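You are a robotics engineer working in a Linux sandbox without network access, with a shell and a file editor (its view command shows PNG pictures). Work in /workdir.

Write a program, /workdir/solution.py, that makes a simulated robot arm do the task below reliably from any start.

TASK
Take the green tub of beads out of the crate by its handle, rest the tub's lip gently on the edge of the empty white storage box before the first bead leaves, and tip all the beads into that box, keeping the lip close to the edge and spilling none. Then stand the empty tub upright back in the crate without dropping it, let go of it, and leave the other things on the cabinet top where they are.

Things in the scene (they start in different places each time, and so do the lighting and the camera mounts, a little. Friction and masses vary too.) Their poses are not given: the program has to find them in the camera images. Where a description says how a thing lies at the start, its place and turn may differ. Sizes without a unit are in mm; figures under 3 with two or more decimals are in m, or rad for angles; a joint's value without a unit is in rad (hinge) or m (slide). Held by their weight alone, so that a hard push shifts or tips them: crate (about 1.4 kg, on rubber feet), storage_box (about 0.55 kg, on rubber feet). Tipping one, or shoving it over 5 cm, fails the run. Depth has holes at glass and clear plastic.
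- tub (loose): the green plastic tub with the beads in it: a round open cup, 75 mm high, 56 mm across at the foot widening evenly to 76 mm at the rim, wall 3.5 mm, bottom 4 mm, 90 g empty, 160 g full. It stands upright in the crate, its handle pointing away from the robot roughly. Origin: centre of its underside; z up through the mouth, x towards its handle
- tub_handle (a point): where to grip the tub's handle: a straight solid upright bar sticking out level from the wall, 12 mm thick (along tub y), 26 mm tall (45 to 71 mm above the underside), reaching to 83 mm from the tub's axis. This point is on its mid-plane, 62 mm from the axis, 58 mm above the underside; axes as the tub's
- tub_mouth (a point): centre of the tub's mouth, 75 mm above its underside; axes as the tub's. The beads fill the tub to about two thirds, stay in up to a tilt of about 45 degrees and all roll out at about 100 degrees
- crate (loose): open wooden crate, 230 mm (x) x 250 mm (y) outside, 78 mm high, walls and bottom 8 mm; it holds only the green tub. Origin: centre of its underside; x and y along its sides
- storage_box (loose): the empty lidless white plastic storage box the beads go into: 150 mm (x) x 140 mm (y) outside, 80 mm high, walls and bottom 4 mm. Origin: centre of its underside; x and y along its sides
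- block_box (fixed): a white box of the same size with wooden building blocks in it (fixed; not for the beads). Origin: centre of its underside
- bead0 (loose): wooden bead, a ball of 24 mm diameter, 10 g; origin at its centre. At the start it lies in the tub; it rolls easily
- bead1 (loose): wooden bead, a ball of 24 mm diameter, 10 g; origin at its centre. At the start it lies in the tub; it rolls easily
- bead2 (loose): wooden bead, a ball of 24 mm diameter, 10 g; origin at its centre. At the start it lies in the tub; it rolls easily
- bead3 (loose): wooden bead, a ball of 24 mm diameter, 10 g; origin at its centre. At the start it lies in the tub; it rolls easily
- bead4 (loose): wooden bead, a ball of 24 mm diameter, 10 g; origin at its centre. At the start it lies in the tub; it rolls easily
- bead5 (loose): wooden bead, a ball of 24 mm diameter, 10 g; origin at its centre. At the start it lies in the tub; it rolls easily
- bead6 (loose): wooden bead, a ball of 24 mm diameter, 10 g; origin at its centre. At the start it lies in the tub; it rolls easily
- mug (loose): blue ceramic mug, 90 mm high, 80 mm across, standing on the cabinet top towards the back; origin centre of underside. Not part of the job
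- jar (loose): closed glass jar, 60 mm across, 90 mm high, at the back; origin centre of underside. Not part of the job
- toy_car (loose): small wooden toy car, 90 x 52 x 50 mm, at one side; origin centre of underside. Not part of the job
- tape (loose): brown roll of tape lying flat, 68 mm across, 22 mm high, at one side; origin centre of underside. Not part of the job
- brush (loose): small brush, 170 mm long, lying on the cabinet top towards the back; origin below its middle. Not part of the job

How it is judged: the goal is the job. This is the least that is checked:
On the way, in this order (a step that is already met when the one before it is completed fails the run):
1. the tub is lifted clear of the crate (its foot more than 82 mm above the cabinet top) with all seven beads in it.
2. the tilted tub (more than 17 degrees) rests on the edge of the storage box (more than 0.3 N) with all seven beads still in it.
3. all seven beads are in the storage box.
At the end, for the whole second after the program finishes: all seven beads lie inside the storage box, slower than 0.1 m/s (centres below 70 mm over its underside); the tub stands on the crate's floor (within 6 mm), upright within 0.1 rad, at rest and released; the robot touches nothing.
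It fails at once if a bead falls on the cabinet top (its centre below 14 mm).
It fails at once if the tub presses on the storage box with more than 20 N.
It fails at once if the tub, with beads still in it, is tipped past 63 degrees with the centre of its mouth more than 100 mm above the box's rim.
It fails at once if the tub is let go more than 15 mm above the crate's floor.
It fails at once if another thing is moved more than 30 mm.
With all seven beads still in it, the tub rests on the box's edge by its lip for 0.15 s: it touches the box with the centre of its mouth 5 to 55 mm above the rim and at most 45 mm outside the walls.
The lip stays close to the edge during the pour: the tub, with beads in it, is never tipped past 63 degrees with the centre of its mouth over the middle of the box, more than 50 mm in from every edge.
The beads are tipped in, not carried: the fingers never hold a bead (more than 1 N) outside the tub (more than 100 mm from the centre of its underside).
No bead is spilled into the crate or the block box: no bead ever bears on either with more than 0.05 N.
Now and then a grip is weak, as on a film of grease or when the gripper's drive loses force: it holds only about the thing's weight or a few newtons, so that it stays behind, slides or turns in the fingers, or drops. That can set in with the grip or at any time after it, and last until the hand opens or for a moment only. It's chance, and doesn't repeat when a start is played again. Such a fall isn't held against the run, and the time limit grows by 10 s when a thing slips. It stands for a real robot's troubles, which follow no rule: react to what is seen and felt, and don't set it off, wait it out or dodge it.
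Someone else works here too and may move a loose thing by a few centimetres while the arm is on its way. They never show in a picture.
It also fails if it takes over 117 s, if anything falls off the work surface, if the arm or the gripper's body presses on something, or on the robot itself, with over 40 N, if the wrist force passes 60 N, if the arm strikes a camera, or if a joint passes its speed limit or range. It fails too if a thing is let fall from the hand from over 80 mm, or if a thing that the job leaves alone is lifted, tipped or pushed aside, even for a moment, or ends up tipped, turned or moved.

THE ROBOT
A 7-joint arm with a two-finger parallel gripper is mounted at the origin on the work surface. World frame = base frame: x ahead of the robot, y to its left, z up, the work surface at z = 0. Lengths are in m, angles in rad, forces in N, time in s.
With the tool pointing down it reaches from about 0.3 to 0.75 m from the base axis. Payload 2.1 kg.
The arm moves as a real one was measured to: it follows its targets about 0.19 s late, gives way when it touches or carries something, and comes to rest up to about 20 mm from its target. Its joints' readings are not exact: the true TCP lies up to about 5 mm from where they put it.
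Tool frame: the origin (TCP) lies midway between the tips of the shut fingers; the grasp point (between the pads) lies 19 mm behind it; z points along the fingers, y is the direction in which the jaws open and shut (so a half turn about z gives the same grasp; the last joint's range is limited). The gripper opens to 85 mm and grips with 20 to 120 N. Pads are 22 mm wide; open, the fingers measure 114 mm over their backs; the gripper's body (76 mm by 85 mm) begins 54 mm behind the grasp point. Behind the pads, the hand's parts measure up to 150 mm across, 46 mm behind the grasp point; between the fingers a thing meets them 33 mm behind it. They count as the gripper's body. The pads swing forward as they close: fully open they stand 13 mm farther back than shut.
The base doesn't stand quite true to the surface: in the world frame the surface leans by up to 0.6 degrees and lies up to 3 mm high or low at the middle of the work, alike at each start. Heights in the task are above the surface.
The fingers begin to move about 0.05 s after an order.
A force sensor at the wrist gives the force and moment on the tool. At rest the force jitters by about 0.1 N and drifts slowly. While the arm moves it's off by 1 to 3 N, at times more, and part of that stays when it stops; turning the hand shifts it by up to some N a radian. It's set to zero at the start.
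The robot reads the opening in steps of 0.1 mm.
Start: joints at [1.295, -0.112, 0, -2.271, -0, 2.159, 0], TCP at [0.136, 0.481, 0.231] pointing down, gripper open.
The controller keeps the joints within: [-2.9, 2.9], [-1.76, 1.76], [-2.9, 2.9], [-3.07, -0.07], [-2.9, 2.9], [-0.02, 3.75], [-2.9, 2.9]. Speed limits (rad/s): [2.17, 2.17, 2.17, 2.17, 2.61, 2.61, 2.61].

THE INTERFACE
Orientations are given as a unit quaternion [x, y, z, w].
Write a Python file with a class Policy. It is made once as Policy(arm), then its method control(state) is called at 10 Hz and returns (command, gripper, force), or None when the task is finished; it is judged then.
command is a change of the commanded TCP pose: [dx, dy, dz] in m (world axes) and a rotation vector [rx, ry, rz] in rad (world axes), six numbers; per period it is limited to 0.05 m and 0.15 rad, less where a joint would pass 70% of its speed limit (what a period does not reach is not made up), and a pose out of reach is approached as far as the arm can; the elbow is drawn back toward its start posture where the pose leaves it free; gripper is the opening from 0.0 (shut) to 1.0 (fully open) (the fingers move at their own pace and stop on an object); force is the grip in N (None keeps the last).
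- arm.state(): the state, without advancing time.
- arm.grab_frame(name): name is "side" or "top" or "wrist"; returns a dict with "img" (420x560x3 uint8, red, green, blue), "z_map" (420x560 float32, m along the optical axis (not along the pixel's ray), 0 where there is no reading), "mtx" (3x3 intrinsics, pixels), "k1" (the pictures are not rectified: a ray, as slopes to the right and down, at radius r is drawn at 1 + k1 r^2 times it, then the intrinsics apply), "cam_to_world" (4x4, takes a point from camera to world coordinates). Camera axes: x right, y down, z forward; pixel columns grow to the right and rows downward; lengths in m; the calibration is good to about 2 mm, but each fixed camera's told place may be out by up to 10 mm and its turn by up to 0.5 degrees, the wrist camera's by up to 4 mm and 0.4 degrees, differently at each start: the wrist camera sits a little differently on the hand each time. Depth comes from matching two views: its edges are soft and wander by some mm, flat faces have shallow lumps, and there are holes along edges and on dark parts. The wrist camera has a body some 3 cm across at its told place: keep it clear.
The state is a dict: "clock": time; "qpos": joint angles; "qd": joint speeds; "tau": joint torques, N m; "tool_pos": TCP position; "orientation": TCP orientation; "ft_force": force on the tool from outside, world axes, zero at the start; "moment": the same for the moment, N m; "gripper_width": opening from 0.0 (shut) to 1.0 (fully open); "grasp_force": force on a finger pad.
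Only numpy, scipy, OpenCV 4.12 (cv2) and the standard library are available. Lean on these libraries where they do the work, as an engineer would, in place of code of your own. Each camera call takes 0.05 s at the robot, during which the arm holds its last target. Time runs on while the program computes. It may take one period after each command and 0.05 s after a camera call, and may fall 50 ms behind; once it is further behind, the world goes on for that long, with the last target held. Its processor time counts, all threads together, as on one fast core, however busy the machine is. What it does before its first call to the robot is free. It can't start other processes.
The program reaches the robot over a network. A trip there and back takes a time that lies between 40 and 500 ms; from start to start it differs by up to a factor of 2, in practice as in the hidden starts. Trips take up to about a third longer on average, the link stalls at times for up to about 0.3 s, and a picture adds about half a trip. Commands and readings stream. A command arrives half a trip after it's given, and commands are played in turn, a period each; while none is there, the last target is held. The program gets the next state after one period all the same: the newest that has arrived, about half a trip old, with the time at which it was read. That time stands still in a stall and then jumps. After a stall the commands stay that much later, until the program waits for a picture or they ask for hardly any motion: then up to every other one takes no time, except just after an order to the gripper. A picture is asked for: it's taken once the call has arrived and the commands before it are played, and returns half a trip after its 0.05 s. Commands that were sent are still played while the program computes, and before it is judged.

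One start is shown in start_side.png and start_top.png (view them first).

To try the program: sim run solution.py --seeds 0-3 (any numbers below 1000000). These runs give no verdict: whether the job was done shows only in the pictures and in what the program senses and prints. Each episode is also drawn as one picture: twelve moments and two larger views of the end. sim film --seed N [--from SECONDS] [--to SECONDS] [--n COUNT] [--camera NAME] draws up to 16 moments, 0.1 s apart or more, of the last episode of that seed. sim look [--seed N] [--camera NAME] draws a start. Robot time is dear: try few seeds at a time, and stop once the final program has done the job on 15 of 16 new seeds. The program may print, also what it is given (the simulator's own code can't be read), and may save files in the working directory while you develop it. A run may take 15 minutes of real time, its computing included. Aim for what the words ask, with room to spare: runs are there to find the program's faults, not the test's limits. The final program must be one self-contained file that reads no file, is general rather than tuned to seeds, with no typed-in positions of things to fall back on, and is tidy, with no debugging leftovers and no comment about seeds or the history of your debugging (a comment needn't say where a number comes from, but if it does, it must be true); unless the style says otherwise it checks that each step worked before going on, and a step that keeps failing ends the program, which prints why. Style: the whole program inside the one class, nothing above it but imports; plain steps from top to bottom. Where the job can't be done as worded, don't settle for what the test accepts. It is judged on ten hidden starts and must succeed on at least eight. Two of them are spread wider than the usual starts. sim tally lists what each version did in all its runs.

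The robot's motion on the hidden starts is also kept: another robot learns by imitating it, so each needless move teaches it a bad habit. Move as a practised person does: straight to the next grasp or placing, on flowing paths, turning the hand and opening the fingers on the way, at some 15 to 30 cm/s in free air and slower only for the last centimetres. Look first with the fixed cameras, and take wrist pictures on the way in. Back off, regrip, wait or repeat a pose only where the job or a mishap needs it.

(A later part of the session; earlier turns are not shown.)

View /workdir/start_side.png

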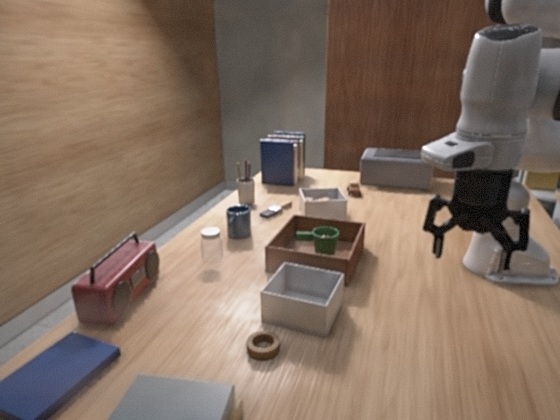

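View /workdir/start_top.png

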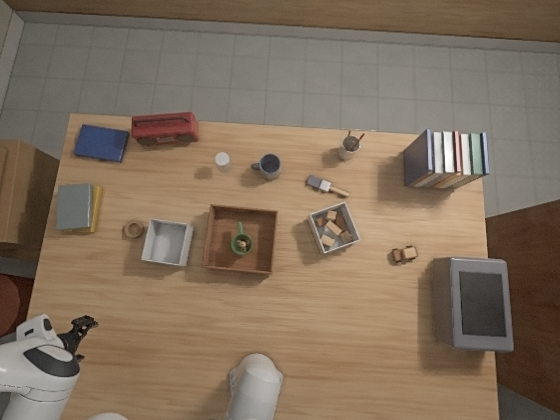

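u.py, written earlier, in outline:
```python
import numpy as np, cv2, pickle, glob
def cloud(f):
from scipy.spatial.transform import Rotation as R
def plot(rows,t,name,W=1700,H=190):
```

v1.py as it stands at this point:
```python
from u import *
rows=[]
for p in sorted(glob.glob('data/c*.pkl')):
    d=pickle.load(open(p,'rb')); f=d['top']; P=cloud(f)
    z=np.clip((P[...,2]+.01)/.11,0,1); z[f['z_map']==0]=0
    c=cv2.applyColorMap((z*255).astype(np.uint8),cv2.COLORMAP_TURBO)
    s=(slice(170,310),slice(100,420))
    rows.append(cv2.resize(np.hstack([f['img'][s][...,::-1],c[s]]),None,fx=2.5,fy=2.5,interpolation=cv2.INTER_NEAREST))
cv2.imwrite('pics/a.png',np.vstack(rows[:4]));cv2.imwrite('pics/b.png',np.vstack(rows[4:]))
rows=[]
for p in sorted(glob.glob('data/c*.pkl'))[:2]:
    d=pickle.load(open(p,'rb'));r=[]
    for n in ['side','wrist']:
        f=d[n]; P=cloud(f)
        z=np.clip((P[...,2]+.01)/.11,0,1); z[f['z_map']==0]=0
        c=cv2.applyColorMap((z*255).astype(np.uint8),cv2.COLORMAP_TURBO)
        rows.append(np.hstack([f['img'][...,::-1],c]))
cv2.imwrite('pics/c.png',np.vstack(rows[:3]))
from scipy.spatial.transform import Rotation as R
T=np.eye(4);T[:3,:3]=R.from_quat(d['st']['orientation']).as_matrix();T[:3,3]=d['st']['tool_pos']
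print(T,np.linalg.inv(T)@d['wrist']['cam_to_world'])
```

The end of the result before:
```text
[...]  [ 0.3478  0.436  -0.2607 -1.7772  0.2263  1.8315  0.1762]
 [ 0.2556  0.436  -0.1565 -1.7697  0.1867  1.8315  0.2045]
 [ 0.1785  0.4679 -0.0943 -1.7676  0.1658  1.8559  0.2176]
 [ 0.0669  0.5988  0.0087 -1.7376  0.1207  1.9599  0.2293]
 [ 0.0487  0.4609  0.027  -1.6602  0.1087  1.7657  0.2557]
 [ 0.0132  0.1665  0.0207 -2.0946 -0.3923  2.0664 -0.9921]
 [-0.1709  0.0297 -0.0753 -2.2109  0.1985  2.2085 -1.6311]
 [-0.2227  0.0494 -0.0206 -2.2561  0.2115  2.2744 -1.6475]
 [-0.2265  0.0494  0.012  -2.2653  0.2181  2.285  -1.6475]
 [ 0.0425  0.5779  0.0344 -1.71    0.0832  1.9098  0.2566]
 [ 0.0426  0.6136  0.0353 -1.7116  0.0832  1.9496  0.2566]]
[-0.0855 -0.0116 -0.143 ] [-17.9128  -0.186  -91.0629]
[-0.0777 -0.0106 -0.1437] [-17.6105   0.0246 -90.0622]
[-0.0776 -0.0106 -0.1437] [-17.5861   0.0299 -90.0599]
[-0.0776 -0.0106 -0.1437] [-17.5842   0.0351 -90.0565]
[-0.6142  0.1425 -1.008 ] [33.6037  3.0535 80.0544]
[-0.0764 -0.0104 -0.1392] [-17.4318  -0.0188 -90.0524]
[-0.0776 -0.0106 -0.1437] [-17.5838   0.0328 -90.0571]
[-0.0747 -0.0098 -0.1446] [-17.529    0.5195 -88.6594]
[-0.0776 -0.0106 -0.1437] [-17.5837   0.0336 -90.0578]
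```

```bash
cd /workdir; cat > v4.py <<'E'
from u import *
q0=np.array([1.295, -0.112, 0, -2.271, -0, 2.159, 0])
for nm,D in (('36751',7),('34412',6)):
    log,fr=pickle.load(open('data/e1_%s.pkl'%nm,'rb'))
    Q=np.array([l[0]['qpos'] for l in log])
    for W in ([0,0,1,0,0,0,0],[0,1,1,1,1,1,0],[0,1,1,1,0,0,0],[0,1,1,1,1,1,1]):
      for kn in (.05,.1,.15,.2,.3):
        q=Q[0].copy();o=[]
        for l in log:
            E,J=chain(q); q=q+kn*(np.eye(7)-np.linalg.pinv(J)@J)@((q0-q)*W)
            for i in range(2):
                E,J=chain(q);e=np.r_[l[1][:3,3]-E[:3,3],R.from_matrix(l[1][:3,:3]@E[:3,:3].T).as_rotvec()]
                q=q+np.linalg.pinv(J)@e
            o.append(q)
        o=np.array(o);print(W,kn,np.abs(o[:-D]-Q[D:]).mean(0))
E
python3 v4.py
```

```text
[0, 0, 1, 0, 0, 0, 0] 0.05 [0.0365 0.0173 0.0386 0.0172 0.0237 0.023  0.0193]
[0, 0, 1, 0, 0, 0, 0] 0.1 [0.0481 0.0159 0.0519 0.0175 0.0366 0.0223 0.0283]
[0, 0, 1, 0, 0, 0, 0] 0.15 [0.0596 0.0161 0.0671 0.0176 0.0428 0.0221 0.0326]
[0, 0, 1, 0, 0, 0, 0] 0.2 [0.0673 0.0162 0.0757 0.0177 0.0458 0.0221 0.0346]
[0, 0, 1, 0, 0, 0, 0] 0.3 [0.0758 0.0163 0.0848 0.0177 0.0484 0.0222 0.0366]
[0, 1, 1, 1, 1, 1, 0] 0.05 [0.0166 0.0168 0.0159 0.0171 0.0167 0.0232 0.0163]
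[0, 1, 1, 1, 1, 1, 0] 0.1 [0.0277 0.0161 0.0298 0.0173 0.0253 0.0229 0.0222]
[0, 1, 1, 1, 1, 1, 0] 0.15 [0.038  0.0163 0.0416 0.0173 0.0284 0.0229 0.0244]
[0, 1, 1, 1, 1, 1, 0] 0.2 [0.0442 0.0164 0.0482 0.0174 0.03   0.023  0.0256]
[0, 1, 1, 1, 1, 1, 0] 0.3 [0.0511 0.0165 0.0553 0.0174 0.0315 0.0231 0.0268]
[0, 1, 1, 1, 0, 0, 0] 0.05 [0.037  0.0166 0.0388 0.0173 0.0257 0.0228 0.0209]
[0, 1, 1, 1, 0, 0, 0] 0.1 [0.0502 0.0159 0.0547 0.0175 0.038  0.0222 0.0293]
[0, 1, 1, 1, 0, 0, 0] 0.15 [0.0594 0.0161 0.0669 0.0176 0.0424 0.0222 0.0324]
[0, 1, 1, 1, 0, 0, 0] 0.2 [0.0661 0.0162 0.0742 0.0177 0.0447 0.0223 0.034 ]
[0, 1, 1, 1, 0, 0, 0] 0.3 [0.0736 0.0163 0.0822 0.0177 0.0467 0.0223 0.0356]
[0, 1, 1, 1, 1, 1, 1] 0.05 [0.0425 0.0161 0.0437 0.0174 0.0322 0.0225 0.0252]
[0, 1, 1, 1, 1, 1, 1] 0.1 [0.0617 0.016  0.0666 0.0177 0.0425 0.0221 0.0321]
[0, 1, 1, 1, 1, 1, 1] 0.15 [0.0701 0.0162 0.0779 0.0177 0.0458 0.0222 0.0345]
[0, 1, 1, 1, 1, 1, 1] 0.2 [0.0755 0.0163 0.084  0.0178 0.0475 0.0223 0.0357]
[0, 1, 1, 1, 1, 1, 1] 0.3 [0.0815 0.0163 0.0905 0.0178 0.0491 0.0224 0.037 ]
[0, 0, 1, 0, 0, 0, 0] 0.05 [0.035  0.0193 0.0406 0.0196 0.027  0.0252 0.0211]
[0, 0, 1, 0, 0, 0, 0] 0.1 [0.022  0.018  0.0233 0.0192 0.0173 0.0235 0.0161]
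[0, 0, 1, 0, 0, 0, 0] 0.15 [0.0293 0.0177 0.0313 0.0191 0.0195 0.0231 0.0182]
[0, 0, 1, 0, 0, 0, 0] 0.2 [0.0343 0.0176 0.0367 0.019  0.021  0.023  0.0193]
[0, 0, 1, 0, 0, 0, 0] 0.3 [0.0397 0.0175 0.0426 0.019  0.0223 0.0229 0.0202]
[0, 1, 1, 1, 1, 1, 0] 0.05 [0.0133 0.0184 0.014  0.019  0.0131 0.024  0.0137]
[0, 1, 1, 1, 1, 1, 0] 0.1 [0.0268 0.0178 0.0277 0.0188 0.0181 0.0233 0.0185]
[0, 1, 1, 1, 1, 1, 0] 0.15 [0.0361 0.0177 0.0377 0.0188 0.02   0.0231 0.0202]
[0, 1, 1, 1, 1, 1, 0] 0.2 [0.0414 0.0177 0.0432 0.0187 0.0209 0.0231 0.021 ]
[0, 1, 1, 1, 1, 1, 0] 0.3 [0.0471 0.0177 0.0491 0.0187 0.0217 0.023  0.0219]
[0, 1, 1, 1, 0, 0, 0] 0.05 [0.0257 0.0188 0.0296 0.0194 0.0213 0.0246 0.0174]
[0, 1, 1, 1, 0, 0, 0] 0.1 [0.0215 0.0178 0.0224 0.0191 0.0171 0.0233 0.017 ]
[0, 1, 1, 1, 0, 0, 0] 0.15 [0.0293 0.0176 0.0312 0.019  0.0194 0.0231 0.0188]
[0, 1, 1, 1, 0, 0, 0] 0.2 [0.0339 0.0176 0.0362 0.019  0.0205 0.023  0.0197]
[0, 1, 1, 1, 0, 0, 0] 0.3 [0.0389 0.0175 0.0416 0.0189 0.0216 0.0229 0.0205]
[0, 1, 1, 1, 1, 1, 1] 0.05 [0.0299 0.0186 0.0342 0.0193 0.0178 0.0243 0.016 ]
[0, 1, 1, 1, 1, 1, 1] 0.1 [0.0355 0.0178 0.038  0.0191 0.018  0.0233 0.0181]
[0, 1, 1, 1, 1, 1, 1] 0.15 [0.043  0.0176 0.0463 0.019  0.0201 0.0231 0.0195]
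[0, 1, 1, 1, 1, 1, 1] 0.2 [0.0471 0.0176 0.0508 0.019  0.0211 0.023  0.0202]
[0, 1, 1, 1, 1, 1, 1] 0.3 [0.0516 0.0175 0.0555 0.019  0.0221 0.0229 0.0208]
```

```bash
cd /workdir; cat > solution.py <<'E'
import cv2
import numpy as np
from scipy.interpolate import BSpline
from scipy.optimize import least_squares
from scipy.spatial import cKDTree
from scipy.spatial.transform import Rotation


class Policy:
    """Tips the beads from the tub into the storage box and stands the tub back in the crate.

    Motions are written as "places" of the tub: [x, y, z of its lip, yaw, tilt]. The lip is
    the point of the rim opposite the handle, and tilt tips the tub over it. `self.hold` is
    the pose of the tool in the tub's frame (while the hand is empty: the pose it will have).
    """

    # The things. A container is (outer size in x and y, height, wall thickness).
    CRATE = (np.array([0.230, 0.250]), 0.078, 0.008)
    BOX = (np.array([0.150, 0.140]), 0.080, 0.004)
    TUB_HEIGHT, FOOT_RADIUS, RIM_RADIUS, TUB_WALL = 0.075, 0.028, 0.038, 0.0035
    FLARE = np.arctan2(RIM_RADIUS - FOOT_RADIUS, TUB_HEIGHT)
    LIP = np.array([-RIM_RADIUS, 0.0, TUB_HEIGHT])
    HANDLE = np.array([0.062, 0.0, 0.058])

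    # The robot. LINKS holds modified Denavit-Hartenberg rows (a, d, alpha in quarter turns).
    LINKS = [(0, 0.333, 0), (0, 0, -1), (0, 0.316, 1), (0.0825, 0, 1),
             (-0.0825, 0.384, -1), (0, 0, 1), (0.088, 0.2804, 1)]
    LOW = np.array([-2.8, -1.6, -2.8, -2.95, -2.8, 0.8, -2.8])
    HIGH = np.array([2.8, 1.6, 2.8, -0.75, 2.8, 3.65, 2.8])
    # Balls that cover the forearm, wrist and hand: (link index, x, y, z, radius).
    BALLS = np.array([(4, 0, 0.07, 0, 0.065), (4, 0, 0.06, -0.1, 0.05), (4, 0, 0, -0.22, 0.06),
                      (5, 0, 0, 0, 0.06), (5, 0.088, 0.03, 0, 0.06), (5, 0.088, -0.01, 0, 0.06),
                      (6, 0, 0, -0.2, 0.05), (6, 0.05, 0.05, -0.195, 0.035),
                      (6, 0, 0, -0.15, 0.05), (6, 0, 0, -0.1, 0.05)])
    CAMERA_RADIUS, PAD_DEPTH = 0.02, 0.019
    OPEN, SHUT, GRIP, STROKE = 0.6, 0.0, 110.0, 0.085
    PERIOD = 0.1

    # The method.
    MAX_LEAN = np.radians(30)       # the hand leans away from the tub, to stay high in the pour
    REST_TILT, POUR_TILT = np.radians(35), np.radians(104)
    REST_INSET, POUR_INSET = 0.012, 0.018       # of the lip, from the box's outer face
    CARRY_HEIGHT = 0.195            # of the lip
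    LOOK_HEIGHT = 0.07              # of the hand over its grasp, for the picture on the way in
    AXIS_SCALE = np.array([1, 1, 1, 0.15, 0.15])    # makes a place's angles comparable to metres
    TRIES = 4

    def __init__(self, arm):
        self.arm = arm
        self.state = None
        self.opening = self.OPEN
        self.trim = np.zeros(5)         # added to each target to cancel sag and joint friction
        self.lag = 6                    # periods from a command to the reading of its effect
        self.trimmed_at = 0.0
        self.shift = np.zeros(3)        # the top camera's error, as the wrist camera shows it
        self.steps = self.job()

    def control(self, state):
        self.state = state
        try:
            return next(self.steps, None)
        except RuntimeError as why:
            print(f"Stopped at {state['clock']:.1f} s: {why}")
            return None

    # ------------------------------------------------------------------ the job

    def job(self):
        self.survey()
        for _ in range(self.TRIES):
            yield from self.take_tub()
            emptied = (yield from self.rest_lip()) and (yield from self.pour())
            yield from self.put_tub_back()
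            if emptied:
                print(f"Done at {self.state['clock']:.1f} s.")
                return
        raise RuntimeError("the tub could not be emptied")

    def survey(self):
        """Find the crate, the tub, the empty box and all that is in the way, from above."""
        self.command = self.tool_pose()
        self.posture = np.array(self.state["qpos"])
        self.mount = np.linalg.inv(self.command) @ self.arm.grab_frame("wrist")["cam_to_world"]
        frame = self.arm.grab_frame("top")
        points = self.cloud(frame)[frame["z_map"] > 0]
        points = points[(points[:, 0] > 0.28) & (points[:, 0] < 1.05) & (abs(points[:, 1]) < 0.9)
                        & (abs(points[:, 2]) < 0.3)]
        level = points[(points[:, 0] < 0.8) & (abs(points[:, 1]) < 0.55)]
        table = abs(level[:, 2]) < 0.03
        for band in (0.015, 0.008, 0.006):
            plane = np.linalg.lstsq(np.c_[level[table, :2], np.ones(table.sum())], level[table, 2])[0]
            table = abs(level[:, 2] - level[:, :2] @ plane[:2] - plane[2]) < band
        points[:, 2] -= points[:, :2] @ plane[:2] + plane[2]

        middle, reach = np.array([0.55, 0.0]), np.array([0.25, 0.5])
        self.crate = self.find_container(points, self.CRATE, middle, reach, 0.3)
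        self.box = self.find_container(points, self.BOX, middle, reach, 0.3)
        if self.crate is None or self.box is None:
            raise RuntimeError("the crate or the empty box is not to be seen")
        self.tub = self.spot_tub(frame, self.crate, plane @ [*self.crate[:2, 3], 1])
        self.crate_from_top, self.box_from_top = self.crate, self.box

        others = points[(points[:, 2] > 0.02)
                        & (self.outline_distance(points, self.crate, self.CRATE) > 0.025)
                        & (self.outline_distance(points, self.box, self.BOX) > 0.025)]
        thin_walls = (others[:, 2] > 0.04) & (others[:, 2] < 0.09)      # these read too low
        others[thin_walls, 2] = 0.09
        self.obstacles = cKDTree(np.vstack([others * [1, 1, k] for k in (1, 0.8, 0.6, 0.4)]))

        self.set_hold(self.grasp_pose(self.choose_lean()))

    def take_tub(self):
        """Grip the handle, lift the tub off the floor and see that it comes along."""
        for _ in range(self.TRIES):
            over = self.raised(self.place_of(self.tub), self.LOOK_HEIGHT)
            way = np.linalg.norm(over[:2] - self.target[:2])
            if way > 0.01:
                yield from self.glide([self.raised(over, min(0.08, way / 2)), over], 0.28)
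            self.look_into_crate()
            self.set_hold(self.grasp_pose(self.choose_lean()))

            grasp = self.place_of(self.tub)
            aside = np.linalg.norm(grasp[:2] - self.target[:2])
            yield from self.glide([self.raised(grasp, min(self.LOOK_HEIGHT, 0.035 + aside)), grasp], 0.1)
            if (yield from self.close_hand()):
                self.spot = np.linalg.inv(self.crate) @ self.tub
                yield from self.glide([self.raised(self.target, 0.028)], 0.08)
                if self.check_hold(self.picture()):
                    return
                yield from self.lower_tub()
            print("The handle is not held well: gripping again.")
            yield from self.let_go()
        raise RuntimeError("no firm grip on the handle")

    def rest_lip(self):
        """Carry the tub to the box and lay its lip on the edge. False if the tub slips."""
        self.choose_edge()
        for _ in range(self.TRIES):
            view = self.view_place(self.edge, self.target)
            yield from self.glide(self.carry_route(self.target, view), 0.25)
            frame = self.picture()
            if not self.check_hold(frame):
                return False
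            if not self.look_at_box(frame):
                continue

            rest = self.lip_place(self.edge, self.REST_TILT, self.REST_INSET)
            yield from self.glide(self.landing_route(rest), 0.15, 0.6)
            touched = yield from self.feel_down(0.008, 0.035)
            frame = self.picture()
            if not self.check_hold(frame):
                return False
            if touched and abs(self.measured()[2] - rest[2]) < 0.012:
                return True
            print("The lip did not meet the edge where it should: looking again.")
        raise RuntimeError("the lip could not be laid on the box's edge")

    def pour(self):
        """Tip the tub about its lip until it is empty. False if beads stay in it."""
        end = self.POUR_TILT
        yield from self.glide(self.pour_route(self.edge, self.REST_TILT + 0.15, end), 0.15, 0.45)
        for _ in range(3):
            yield from self.wait(0.4)
            frame = self.picture()
            self.check_hold(frame)
            if self.tub_is_empty(frame):
                return True
            print("Beads are left in the tub: tipping further.")
            end += np.radians(7)
            yield from self.glide(self.pour_route(self.edge, self.target[4], end), 0.15, 0.45)
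        return False

    def put_tub_back(self):
        """Right the tub, carry it to its spot in the crate, stand it there and let go."""
        over = self.place_of(self.crate @ self.spot)
        over[2] = self.CARRY_HEIGHT - 0.005
        yield from self.glide(self.return_route(self.target, over), 0.25)
        frame = self.picture()
        self.check_hold(frame)
        self.crate = self.refind(frame, self.crate, self.CRATE)
        self.tub = self.crate @ self.spot
        yield from self.lower_tub()
        yield from self.let_go()
        self.look_into_crate()

    def close_hand(self):
        """Shut the fingers. True if what they hold is as thick as the handle."""
        yield from self.wait(0.2)
        self.opening = self.SHUT
        for _ in range(self.lag + 15):
            yield self.send(self.target, False)
            width = self.state["gripper_width"] * self.STROKE
            if self.state["grasp_force"] > 15 and width < 0.016:
                return width > 0.007
        return False

    def lower_tub(self):
        """Bring the held tub down until the crate's floor carries it."""
        stand = self.place_of(self.tub)
        height = self.target[2] - stand[2]
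        yield from self.glide([self.raised(stand, height / 2), self.raised(stand, 0.01)], 0.15)
        if not (yield from self.feel_down(0.012, 0.035)):
            raise RuntimeError("the tub does not reach the crate's floor")
        yield from self.glide([self.raised(self.target, self.measured()[2] - self.target[2] - 0.002)],
                              0.1, ramp=1, trimming=False)

    def let_go(self):
        """Open the fingers and draw the hand up, clear of the tub."""
        self.opening = self.OPEN
        yield from self.wait(0.4, False)
        yield from self.glide([self.raised(self.target, self.LOOK_HEIGHT + 0.005)], 0.18)

    # ------------------------------------------------------------------ moving

    def send(self, place, trimming=True):
        """The command for one period. Errors along the recent path are lag and are left alone."""
        if trimming and self.state["clock"] > self.trimmed_at:
            recent = np.array([self.history[max(-k, -len(self.history))]
                               for k in range(max(self.lag - 2, 1), self.lag + 3)])
            errors = np.linspace(recent[:-1], recent[1:], 12).reshape(-1, 5) - self.measured()
            error = errors[np.linalg.norm(errors * self.AXIS_SCALE, axis=1).argmin()]
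            limit = 0.008 / self.AXIS_SCALE
            gain = 0.11 if np.linalg.norm((recent[0] - recent[-1]) * self.AXIS_SCALE) < 0.05 else 0.03
            self.trim = np.clip(self.trim + gain * np.clip(error, -limit, limit), -2.5 * limit, 2.5 * limit)
        self.trimmed_at = self.state["clock"]
        self.target = np.array(place)
        self.history.append(self.target)
        last, self.command = self.command, self.tub_pose(self.target + self.trim) @ self.hold
        turn = Rotation.from_matrix(self.command[:3, :3] @ last[:3, :3].T).as_rotvec()
        return np.r_[self.command[:3, 3] - last[:3, 3], turn], self.opening, self.GRIP

    def wait(self, seconds, trimming=True):
        for _ in range(round(seconds / self.PERIOD)):
            yield self.send(self.target, trimming)

    def glide(self, route, speed, turn_rate=0.85, ramp=6, trimming=True):
        """Follow a smooth curve past the route's places to its last one, easing in and out."""
        path = self.curve([self.target, *route], 200)
        hand = (self.tub_pose(path) @ self.hold)[:, :3, 3]
        step = np.diff(path, axis=0)
        times = np.r_[0, np.cumsum(1e-9 + np.max([np.linalg.norm(step[:, :3], axis=1) / speed,
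                                                  np.linalg.norm(np.diff(hand, axis=0), axis=1) / speed,
                                                  np.linalg.norm(step[:, 3:], axis=1) / turn_rate], axis=0))]
        pace = np.convolve(np.ones(int(np.ceil(times[-1] / self.PERIOD))), np.hanning(ramp + 2)[1:-1])
        for t in np.cumsum(pace) / pace.sum() * times[-1]:
            yield self.send([np.interp(t, times, column) for column in path.T], trimming)

    def feel_down(self, speed, depth):
        """Sink slowly until something bears the tub. False if nothing does within the depth."""
        forces = []
        for k in range(int(depth / speed / self.PERIOD)):
            if k >= self.lag - 2:
                forces.append(self.state["ft_force"][2])
            if len(forces) > 4 and min(forces[-2:]) - np.median(forces[:-2][-10:]) > 0.9:
                return True
            yield self.send(self.raised(self.target, -speed * self.PERIOD), k < self.lag + 4)
        return False

    def set_hold(self, hold):
        """Take a new pose of the tool on the tub, without moving the hand."""
        self.hold = hold
        self.target = self.place_of(self.command @ np.linalg.inv(hold)) - self.trim
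        self.history = [self.target]

    def tool_pose(self):
        return self.pose(self.state["tool_pos"], Rotation.from_quat(self.state["orientation"]))

    def measured(self):
        return self.place_of(self.tool_pose() @ np.linalg.inv(self.hold))

    # ------------------------------------------------------------------ planning

    def choose_lean(self):
        """The largest lean of the hand that the arm's reach and the crate's wall allow."""
        handle = self.transform(self.tub, self.HANDLE)
        room = -self.outline_distance(handle, self.crate, self.CRATE) - self.CRATE[2]
        for lean in np.linspace(np.interp(room, [0.022, 0.04], [0, self.MAX_LEAN]), -0.15, 40):
            tool = self.tub @ self.grasp_pose(lean)
            axis = tool[:3, 2]
            flange = tool[:3, 3] - self.LINKS[6][1] * axis + [0, 0, 0.11 - self.LINKS[0][1]]
            along = flange @ axis
            across = np.linalg.norm(flange - along * axis) - self.LINKS[6][0]
            if np.hypot(along, across) < 0.7:       # shoulder to wrist, with the tub lifted
                return lean
        raise RuntimeError("the handle is out of reach")

    def choose_edge(self):
        """Pick the point on the box's rim, and the way to pour over it, that suit the arm best.

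        An edge is [x, y, z of the point in the box's frame, bearing of the wall's outer normal,
        the tub's turn from that normal].
        """
        edges = []
        for bearing in np.arange(4) * np.pi / 2:
            out = np.array([np.cos(bearing), np.sin(bearing)])
            for along in (0, -0.024, 0.024):
                point = out * self.BOX[0] / 2 + along * np.array([-out[1], out[0]])
                edges += [[*point, self.BOX[1], bearing, skew] for skew in np.radians([0, -15, 15, -30, 30])]
        costs = self.rate_edges(edges)
        if not np.isfinite(costs.min()):
            raise RuntimeError("no edge of the box can be poured over safely")
        self.edge = edges[costs.argmin()]

    def rate_edges(self, edges):
        """Play each pour on a model of the arm. The cost is infinite if it is not safe."""
        paths = []
        for edge in edges:
            view = self.view_place(edge, self.target)
            landing = self.landing_route(self.lip_place(edge, self.REST_TILT, self.REST_INSET))
            paths.append(np.vstack([self.curve([self.target, *self.carry_route(self.target, view)], 12),
                                    self.curve([view, *landing], 7)[1:],
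                                    self.pour_route(edge, self.REST_TILT, self.POUR_TILT)]))
        tubs = self.tub_pose(np.array(paths))
        joints, links, missed = self.follow(tubs @ self.hold)

        near = slice(11, None)      # from the view of the box on
        ring = np.exp(2j * np.pi * np.arange(8) / 8)
        shell = np.array([(r * c.real, r * c.imag, z) for r, z in ((0.028, 0), (0.033, 0.035)) for c in ring])
        shell = self.transform(tubs[:, near, None], shell)
        tub_room = np.minimum(self.obstacles.query(shell - self.shift, distance_upper_bound=0.05)[0],
                              self.wall_distance(shell, self.crate, self.CRATE)).min(axis=(1, 2))
        balls = np.vstack([self.BALLS, [6, *self.mount[:3, 3], self.CAMERA_RADIUS]])
        centres = self.transform(links[:, near][:, :, balls[:, 0].astype(int)], balls[:, 1:4])
        arm_room = (np.min([self.obstacles.query(centres - self.shift, distance_upper_bound=0.11)[0],
                            self.wall_distance(centres, self.crate, self.CRATE),
                            self.wall_distance(centres, self.box, self.BOX), centres[..., 2]], axis=0)
                    - balls[:, 4]).min(axis=(1, 2))
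        spare = np.minimum(joints - self.LOW, self.HIGH - joints)[:, 6:].min(axis=(1, 2))
        moves = abs(np.diff(joints, axis=1))
        jerk = moves[:, 17:].max(axis=(1, 2))       # large near a singular wrist
        safe = (missed < 0.004) & (spare > 0) & (tub_room > 0.008) & (arm_room > 0.008) & (jerk < 0.35)
        cost = ((moves @ [1, 1, 0.7, 1, 0.6, 0.6, 0.5]).sum(axis=1) + 2 * abs(np.array(edges)[:, 4])
                + 150 * np.maximum(0.03 - tub_room, 0) + 100 * np.maximum(0.03 - arm_room, 0)
                + 8 * np.maximum(0.2 - spare, 0) + 10 * np.maximum(jerk - 0.18, 0))
        return np.where(safe, cost, np.inf)

    def follow(self, tools):
        """Joint angles, link poses and worst miss of the arm along each of several tool paths."""
        q = np.tile(self.state["qpos"], (len(tools), 1))
        joints, poses, missed = [], [], np.zeros(len(tools))
        for goal in tools.swapaxes(0, 1):
            for pull in (0.13, 0, 0):
                links = self.link_poses(q)
                tool, axes = links[:, 6], links[:, :, :3, 2]
                jacobian = np.dstack([np.cross(axes, tool[:, None, :3, 3] - links[:, :, :3, 3]), axes])
                turn = Rotation.from_matrix(goal[:, :3, :3] @ tool[:, :3, :3].swapaxes(1, 2)).as_rotvec()
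                error = np.hstack([goal[:, :3, 3] - tool[:, :3, 3], turn])
                drift = pull * (self.posture - q) * [0, 1, 1, 1, 1, 1, 0]       # the elbow's return
                rest = error[..., None] - jacobian.swapaxes(1, 2) @ drift[..., None]
                gram = jacobian.swapaxes(1, 2) @ jacobian + 1e-4 * np.eye(6)
                q = q + np.clip(drift + (jacobian @ np.linalg.solve(gram, rest))[..., 0], -0.6, 0.6)
            missed = np.maximum(missed, np.linalg.norm(error[:, :3], axis=1))
            joints.append(q)
            poses.append(links)
        return np.stack(joints, 1), np.stack(poses, 1), missed

    def link_poses(self, q):
        poses, pose = [], np.eye(4)
        for (a, d, quarter), angle in zip(self.LINKS, q.T):
            c, s, ca = np.cos(angle), np.sin(angle), 1 - abs(quarter)
            link = np.zeros((len(q), 4, 4))
            link[:, :3, 0] = np.c_[c, s * ca, s * quarter]
            link[:, :3, 1] = np.c_[-s, c * ca, c * quarter]
            link[:, :, 2:] = [[0, a], [-quarter, -d * quarter], [ca, d * ca], [0, 1]]
            pose = pose @ link
            poses.append(pose)
        return np.stack(poses, 1)

    def lip_place(self, edge, tilt, inset):
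        """The place in which the tub's wall lies on the edge, the lip `inset` past its outer face."""
        bearing, skew = edge[3] + self.yaw_of(self.box), edge[4]
        slope = np.maximum(np.pi / 2 - self.FLARE - tilt, 0)
        rise = np.tan(slope) * (inset / np.cos(skew) + self.RIM_RADIUS / 2 * np.tan(skew) ** 2 * np.sin(slope))
        x, y, z = self.transform(self.box, np.array(edge[:3]))
        yaw = (bearing + skew + np.pi) % (2 * np.pi) - np.pi
        return np.stack(np.broadcast_arrays(x - inset * np.cos(bearing), y - inset * np.sin(bearing),
                                            z + rise, yaw, tilt), axis=-1)

    def view_place(self, edge, start):
        """An upright place on the way in from which the camera sees the edge beside the tub."""
        view = self.lip_place(edge, 0.0, 0.0)
        out = np.array([np.cos(view[3]), np.sin(view[3])])
        side = np.array([-out[1], out[0]])
        side *= np.copysign(1, side @ (start[:2] - view[:2]))
        camera = (self.hold @ self.mount)[:3, 3]
        hidden = camera[0] * (self.CARRY_HEIGHT - view[2]) / (camera[2] - self.TUB_HEIGHT)
        view[:2] += 0.055 * side - (0.03 + self.RIM_RADIUS - hidden) * out
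        view[2] = self.CARRY_HEIGHT
        return view

    def carry_route(self, start, end):
        """Up until the tub's foot clears all walls, then across."""
        if start[2] > self.CARRY_HEIGHT - 0.02:
            return [end]
        top = self.raised(start, self.CARRY_HEIGHT - start[2])
        share = min(0.07 / np.linalg.norm(end[:2] - top[:2]), 0.5)
        return [top, top + share * (end - top), end]

    def landing_route(self, rest):
        """Down to just over the resting place, tilting on the way."""
        return [self.raised(rest, 0.055) - [0, 0, 0, 0, 0.08], self.raised(rest, 0.011)]

    def pour_route(self, edge, first, last):
        """Places that keep the lip just over the edge and the camera clear of the far wall."""
        tilts = np.linspace(first, last, 10)
        insets = np.interp(tilts, [self.REST_TILT, self.REST_TILT + 0.4], [self.REST_INSET, self.POUR_INSET])
        route = self.lip_place(edge, tilts, insets)
        camera = (self.tub_pose(route) @ self.hold @ self.mount)[:, 2, 3]
        lowest = self.box[2, 3] + self.BOX[1] + self.CAMERA_RADIUS + 0.018
        route[:, 2] += np.maximum(0.004, lowest - camera)
        return route

    def return_route(self, start, end):
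        """Right the tub while it rises off the edge, then across."""
        if start[4] < 1.0:
            return self.carry_route(start, end)
        rising = np.r_[start[:2], start[2] + 0.05, start[3], 1.1]
        top = np.r_[start[:2], self.CARRY_HEIGHT, start[3], 0.55]
        across = (top + end) / 2
        across[2], across[4] = self.CARRY_HEIGHT + 0.01, 0.1
        return [rising, top, across, end]

    # ------------------------------------------------------------------ seeing

    def picture(self):
        """A wrist picture. The wait for it tells how late the readings are."""
        frame = self.arm.grab_frame("wrist")
        before, self.state = self.state["clock"], self.arm.state()
        self.lag = round(0.4 * self.lag + 0.6 * np.clip((self.state["clock"] - before) / self.PERIOD, 3, 10))
        self.history = [self.target]
        self.trimmed_at = self.state["clock"]
        frame["points"] = self.cloud(frame)
        return frame

    def look_into_crate(self):
        """Measure the crate and the tub that stands in it."""
        frame = self.picture()
        self.crate = self.refind(frame, self.crate, self.CRATE)
        guess = self.spot_tub(frame, self.crate, self.crate[2, 3])
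        self.tub, share = self.fit_tub(frame, lambda p: guess @ self.pose(p[:3], Rotation.from_euler("z", p[3])))
        if share < 0.4 or abs(self.tub[2, 3] - guess[2, 3]) > 0.008:
            raise RuntimeError("the tub does not stand upright in the crate")

    def look_at_box(self, frame):
        """Measure the box. False if it was moved so far that another view of it is needed."""
        expected, self.box = self.box, self.refind(frame, self.box, self.BOX)
        # Either the box or the crate may have been moved; the other shows the top camera's error.
        self.shift = min((self.box - self.box_from_top)[:3, 3], (self.crate - self.crate_from_top)[:3, 3],
                         key=np.linalg.norm)
        if not np.isfinite(self.rate_edges([self.edge])[0]):
            edge = self.edge
            self.choose_edge()
            if edge[3] != self.edge[3]:
                return False
        return np.linalg.norm((self.box - expected)[:2, 3]) < 0.055

    def check_hold(self, frame):
        """Measure how the tub sits in the fingers. False if it has turned or slid much."""
        expected = frame["cam_to_world"] @ np.linalg.inv(self.hold @ self.mount)

        def moved(p):
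            turn = Rotation.from_euler("y", p[3])
            return self.pose(p[:3] + self.HANDLE - turn.apply(self.HANDLE), turn)

        tub, share = self.fit_tub(frame, lambda p: expected @ moved(p))
        if share < 0.4:
            raise RuntimeError("the tub is no longer in the fingers")
        change = np.linalg.inv(tub) @ expected
        self.set_hold(change @ self.hold)
        slide = np.linalg.norm(self.transform(change, self.HANDLE) - self.HANDLE)
        return slide < 0.014 and abs(change[0, 2]) < np.radians(6)

    def tub_is_empty(self, frame):
        to_tub = self.hold @ self.mount @ np.linalg.inv(frame["cam_to_world"])
        x, y, z = self.transform(to_tub, frame["points"][frame["z_map"] > 0]).T
        hollow = np.hypot(x, y) < self.FOOT_RADIUS + z * np.tan(self.FLARE) - self.TUB_WALL - 0.006
        return np.sum(hollow & (z > 0.014) & (z < self.TUB_HEIGHT)) < 300

    def spot_tub(self, frame, crate, table):
        """The standing tub's rough pose, from its green outline at the height of its rim."""
        camera = frame["cam_to_world"]
        rays = self.rays(frame)[self.green(frame)] @ camera[:3, :3].T
        height = table + self.CRATE[2] + self.TUB_HEIGHT - 0.005
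        points = camera[:3, 3] + rays * ((height - camera[2, 3]) / rays[:, 2:])
        points = points[self.outline_distance(points, crate, self.CRATE) < 0, :2]
        if len(points) < 40:
            raise RuntimeError("no green tub is to be seen in the crate")
        points = points[::len(points) // 600 + 1]
        trials = np.median(points, axis=0) + np.mgrid[-12:13, -12:13].reshape(2, -1).T * 0.003
        radii = np.linalg.norm(points - trials[:, None], axis=2)
        centre = trials[np.exp(-((radii - 0.031) / 0.008) ** 2).sum(axis=1).argmax()]
        radii = np.linalg.norm(points - centre, axis=1)
        handle = points[(radii > 0.05) & (radii < 0.09)] - centre
        if len(handle) < 4:
            raise RuntimeError("the tub's handle is not to be seen")
        x, y = np.median(handle, axis=0)
        return self.pose([*centre, crate[2, 3] + self.CRATE[2]], Rotation.from_euler("z", np.arctan2(y, x)))

    def fit_tub(self, frame, pose_from):
        """Fit the tub's shape to the green points by four numbers. Gives its pose and the share that fit."""
        points = frame["points"][self.green(frame) & (frame["z_map"] > 0)]
        points = points[np.linalg.norm(points - self.transform(pose_from(np.zeros(4)), self.HANDLE), axis=1) < 0.13]
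        if len(points) < 500:
            return None, 0.0
        points = points[::len(points) // 1200 + 1]

        def distances(p):
            local = self.transform(np.linalg.inv(pose_from(p)), points)
            x, y, z = local.T
            off_wall = np.hypot(x, y) - self.FOOT_RADIUS - z * np.tan(self.FLARE) + self.TUB_WALL / 2
            wall = self.block_distance(np.c_[off_wall, z - self.TUB_HEIGHT / 2],
                                       [self.TUB_WALL / 2, self.TUB_HEIGHT / 2])
            bottom = self.block_distance(np.c_[np.hypot(x, y), z - 0.002], [self.FOOT_RADIUS, 0.002])
            handle = self.block_distance(local - [0.0585, 0, 0.058], [0.0245, 0.006, 0.013])
            return np.min([wall, bottom, handle], axis=0)

        p = np.zeros(4)
        for scale in (0.005, 0.0015):
            p = least_squares(distances, p, loss="cauchy", f_scale=scale, x_scale=[1, 1, 1, 15], max_nfev=15).x
        return pose_from(p), np.mean(abs(distances(p)) < 0.002)

    def refind(self, frame, container, shape):
        """Measure a container in a wrist picture, near where it was."""
        points = frame["points"][::2, ::2][((frame["z_map"] > 0) & ~self.green(frame))[::2, ::2]]
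        points = points[self.outline_distance(points, container, shape) < 0.08]
        found = self.find_container(points, shape, container[:2, 3], np.full(2, 0.065), 0.15, self.yaw_of(container))
        if found is None:
            raise RuntimeError("the crate or the box is not near where it was")
        floor = points[abs(points[:, 2]) < 0.022]
        depth = self.outline_distance(floor, found, shape)
        found[2, 3] = np.median((floor[:, 2] - shape[2] * (depth < 0))[abs(depth) > 0.015])
        return found

    def find_container(self, points, shape, middle, reach, least, yaw=None):
        """Match walls round an empty floor to the points, within `reach` of `middle`."""
        size, height, wall = shape
        cell = 0.004
        points = points[(points[:, 2] > 0.035) & (points[:, 2] < height + 0.012)]
        half = int(np.linalg.norm(size) / 2 / cell) + 3
        cells = np.round(reach / cell).astype(int) + half
        index = np.round((points[:, :2] - middle) / cell).astype(int) + cells
        index = index[((index >= 0) & (index <= 2 * cells)).all(axis=1)]
        grid = np.zeros(2 * cells + 1, np.float32)
        grid[tuple(index.T)] = 1
        grid = cv2.GaussianBlur(cv2.dilate(grid, np.ones((2, 2))), (3, 3), 0)
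        offsets = np.dstack([*np.mgrid[-half:half + 1, -half:half + 1] * cell, np.zeros((2 * half + 1,) * 2)])

        best, start = least, None
        for angle in np.radians(np.arange(-48, 49, 4)) if yaw is None else yaw + np.radians(np.arange(-21, 22, 3)):
            depth = self.outline_distance(offsets, self.pose([0, 0, 0], Rotation.from_euler("z", angle)), shape)
            walls, floor = abs(depth + wall / 2) < cell, (depth < -0.018) & (depth > -0.055)
            template = walls / walls.sum() - floor / floor.sum()
            scores = cv2.matchTemplate(grid, template.astype(np.float32), cv2.TM_CCORR)
            if scores.max() > best:
                at = np.array(np.unravel_index(scores.argmax(), scores.shape))
                best, start = scores.max(), np.r_[middle + (at + half - cells) * cell, angle]
        if start is None:
            return None

        def posed(p):
            return self.pose([*p[:2], 0], Rotation.from_euler("z", p[2]))

        points = points[abs(self.outline_distance(points, posed(start), shape) + wall / 2) < 0.012]
        points = points[::len(points) // 1500 + 1]
        fit = least_squares(lambda p: self.wall_distance(points, posed(p), shape), start,
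                            loss="cauchy", f_scale=0.002, x_scale=[1, 1, 10], max_nfev=15)
        return posed(fit.x)

    @staticmethod
    def green(frame):
        red, green, blue = frame["img"].astype(np.float32).transpose(2, 0, 1)
        return (green > 1.1 * red + 2) & (green > 1.15 * blue + 2)

    @staticmethod
    def rays(frame):
        rows, columns = frame["z_map"].shape
        pixels = np.dstack(np.meshgrid(np.arange(columns), np.arange(rows))).astype(np.float32)
        slopes = cv2.undistortPoints(pixels.reshape(-1, 1, 2), frame["mtx"], np.array([frame["k1"], 0, 0, 0]))
        return np.dstack([slopes.reshape(rows, columns, 2), np.ones((rows, columns))])

    def cloud(self, frame):
        return self.transform(frame["cam_to_world"], self.rays(frame) * frame["z_map"][..., None])

    # ------------------------------------------------------------------ geometry

    def grasp_pose(self, lean):
        """The tool's pose in the tub's frame, with the pads on the handle and the camera over the tub."""
        turn = Rotation.from_euler("xy", [np.pi, lean])
        return self.pose(self.HANDLE + turn.apply([0, 0, self.PAD_DEPTH]), turn)

    def tub_pose(self, places):
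        flat = np.reshape(places, (-1, 5))
        turns = Rotation.from_euler("yz", np.c_[-flat[:, 4], flat[:, 3]])
        poses = np.tile(np.eye(4), (len(flat), 1, 1))
        poses[:, :3, :3], poses[:, :3, 3] = turns.as_matrix(), flat[:, :3] - turns.apply(self.LIP)
        return poses.reshape(*np.shape(places)[:-1], 4, 4)

    def place_of(self, tub):
        return np.r_[self.transform(tub, self.LIP), self.yaw_of(tub), np.arctan2(tub[2, 0], tub[2, 2])]

    def outline_distance(self, points, container, shape):
        """Level distance from a container's outer outline, negative inside it."""
        return self.block_distance(self.transform(np.linalg.inv(container), points)[..., :2], shape[0] / 2)

    def wall_distance(self, points, container, shape):
        _, height, wall = shape
        across = self.outline_distance(points, container, shape) + wall / 2
        return self.block_distance(np.stack([across, points[..., 2] - container[2, 3]], -1), [wall / 2, height])

    @staticmethod
    def block_distance(points, half_size):
        """Signed distance from a rectangle or cuboid centred on the origin."""
        beyond = abs(points) - half_size
        return np.linalg.norm(np.maximum(beyond, 0), axis=-1) + np.minimum(beyond.max(axis=-1), 0)

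    @staticmethod
    def curve(places, count):
        """Points of the spline that starts and ends at the outer places and rounds off the others."""
        degree = min(2, len(places) - 1)
        knots = np.r_[[0] * degree, np.linspace(0, 1, len(places) - degree + 1), [1] * degree]
        return BSpline(knots, np.array(places), degree)(np.linspace(0, 1, count))

    @staticmethod
    def raised(place, height):
        return place + [0, 0, height, 0, 0]

    @staticmethod
    def yaw_of(pose):
        return np.arctan2(-pose[0, 1], pose[1, 1])

    @staticmethod
    def pose(position, rotation):
        pose = np.eye(4)
        pose[:3, :3], pose[:3, 3] = rotation.as_matrix(), position
        return pose

    @staticmethod
    def transform(pose, points):
        if pose.ndim == 2:
            return points @ pose[:3, :3].T + pose[:3, 3]
        return (pose[..., :3, :3] @ points[..., None])[..., 0] + pose[..., :3, 3]
E
cat > off.py <<'E'
from u import *
import time
from solution import Policy
class Arm:
    def __init__(s,d): s.d=d
    def grab_frame(s,n): return s.d[n]
    def state(s): return s.d['st']
def desc(T): return np.r_[T[:3,3],np.degrees(Policy.yaw_of(T))]
def setup(d):
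    P=Policy(Arm(d));P.state=dict(d['st']);P.survey();return P
def to_grasp(P):
    g=P.raised(P.place_of(P.tub),.028)
    path=P.curve([P.target,g],30); path=np.vstack([path,np.tile(g,(8,1))])
    q,_,m=P.follow((P.tub_pose(path)@P.hold)[None]); P.state['qpos']=q[0,-1]; P.target=g
if __name__=='__main__':
  ims=[]
  for p in sorted(glob.glob('data/c*.pkl')):
    d=pickle.load(open(p,'rb'));t=time.process_time();P=setup(d);t1=time.process_time()
    print(p,'crate',desc(P.crate),'box',desc(P.box),'tub',desc(P.tub),'lean %.0f'%np.degrees(P.choose_lean()),'%.2f'%(t1-t))
    to_grasp(P);t=time.process_time()
    try: P.choose_edge();print('    edge',np.r_[P.edge[:3],np.degrees(P.edge[3:])],P.rate_edges([P.edge]),'%.2f'%(time.process_time()-t))
    except RuntimeError as e: print(e)
  for nm in ('36751','34412'):
    log,fr=pickle.load(open('data/e1_%s.pkl'%nm,'rb'))
    d=pickle.load(open(glob.glob('data/c*_%s.pkl'%nm)[0],'rb'));P=setup(d);print('top',desc(P.crate),desc(P.tub))
    for f in fr[1:4]:
        d['wrist']=f;t=time.process_time();P.look_into_crate();print(desc(P.crate),desc(P.tub),time.process_time()-t)
    for i in (4,6,7,8,9):
        P.set_hold(P.grasp_pose(np.radians(22)));d['wrist']=fr[i];f=P.picture();t=time.process_time();ok=P.check_hold(f)
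        print(ok,P.transform(P.hold,np.array([0,0,-.019])),np.degrees(np.arcsin(-P.hold[0,2])),P.tub_is_empty(f),time.process_time()-t)
E
OMP_NUM_THREADS=1 python3 off.py
```

```text
data/c0_35886.pkl crate [ 0.5858  0.2049  0.     -4.9361] box [ 0.6173  0.1517  0.     -5.1919] tub [ 0.5674  0.1985  0.008  21.0173] lean 24 0.53
    edge [ 0.    0.07  0.08 90.   15.  ] [9.573] 0.51
data/c1_34412.pkl crate [0.5063 0.1082 0.     5.5956] box [ 0.5729 -0.252   0.     -1.2057] tub [ 0.4876  0.0988  0.008  -9.3621] lean 30 0.47
    edge [  0.024  -0.07    0.08  270.    -15.   ] [6.7397] 0.50
data/c2_37248.pkl crate [0.5687 0.0422 0.     1.5061] box [ 0.5163 -0.2551  0.     -3.4242] tub [  0.5468   0.0444   0.008  -11.441 ] lean 30 0.48
    edge [  0.024  -0.07    0.08  270.    -15.   ] [7.3291] 0.51
data/c3_36751.pkl crate [ 0.5242 -0.137   0.     -5.7479] box [0.6343 0.134  0.     2.3625] tub [ 0.4925 -0.1328  0.008  13.0917] lean 30 0.48
    edge [ 0.024  0.07   0.08  90.     0.   ] [6.1575] 0.52
data/c4_34749.pkl crate [ 0.5216  0.1804  0.     -5.6467] box [ 0.5198 -0.1039  0.     -3.9226] tub [ 0.5074  0.1877  0.008  20.5691] lean 30 0.50
    edge [  0.024  -0.07    0.08  270.     15.   ] [8.8735] 0.43
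Traceback (most recent call last):
  File "/workdir/off.py", line 18, in <module>
    d=pickle.load(open(p,'rb'));t=time.process_time();P=setup(d);t1=time.process_time()
                                                        ~~~~~^^^
  File "/workdir/off.py", line 10, in setup
    P=Policy(Arm(d));P.state=dict(d['st']);P.survey();return P
                                           ~~~~~~~~^^
  File "/workdir/solution.py", line 100, in survey
    self.tub = self.spot_tub(frame, self.crate, plane @ [*self.crate[:2, 3], 1])
               ~~~~~~~~~~~~~^^^^^^^^^^^^^^^^^^^^^^^^^^^^^^^^^^^^^^^^^^^^^^^^^^^^
  File "/workdir/solution.py", line 495, in spot_tub
    raise RuntimeError("the tub's handle is not to be seen")
RuntimeError: the tub's handle is not to be seen
```

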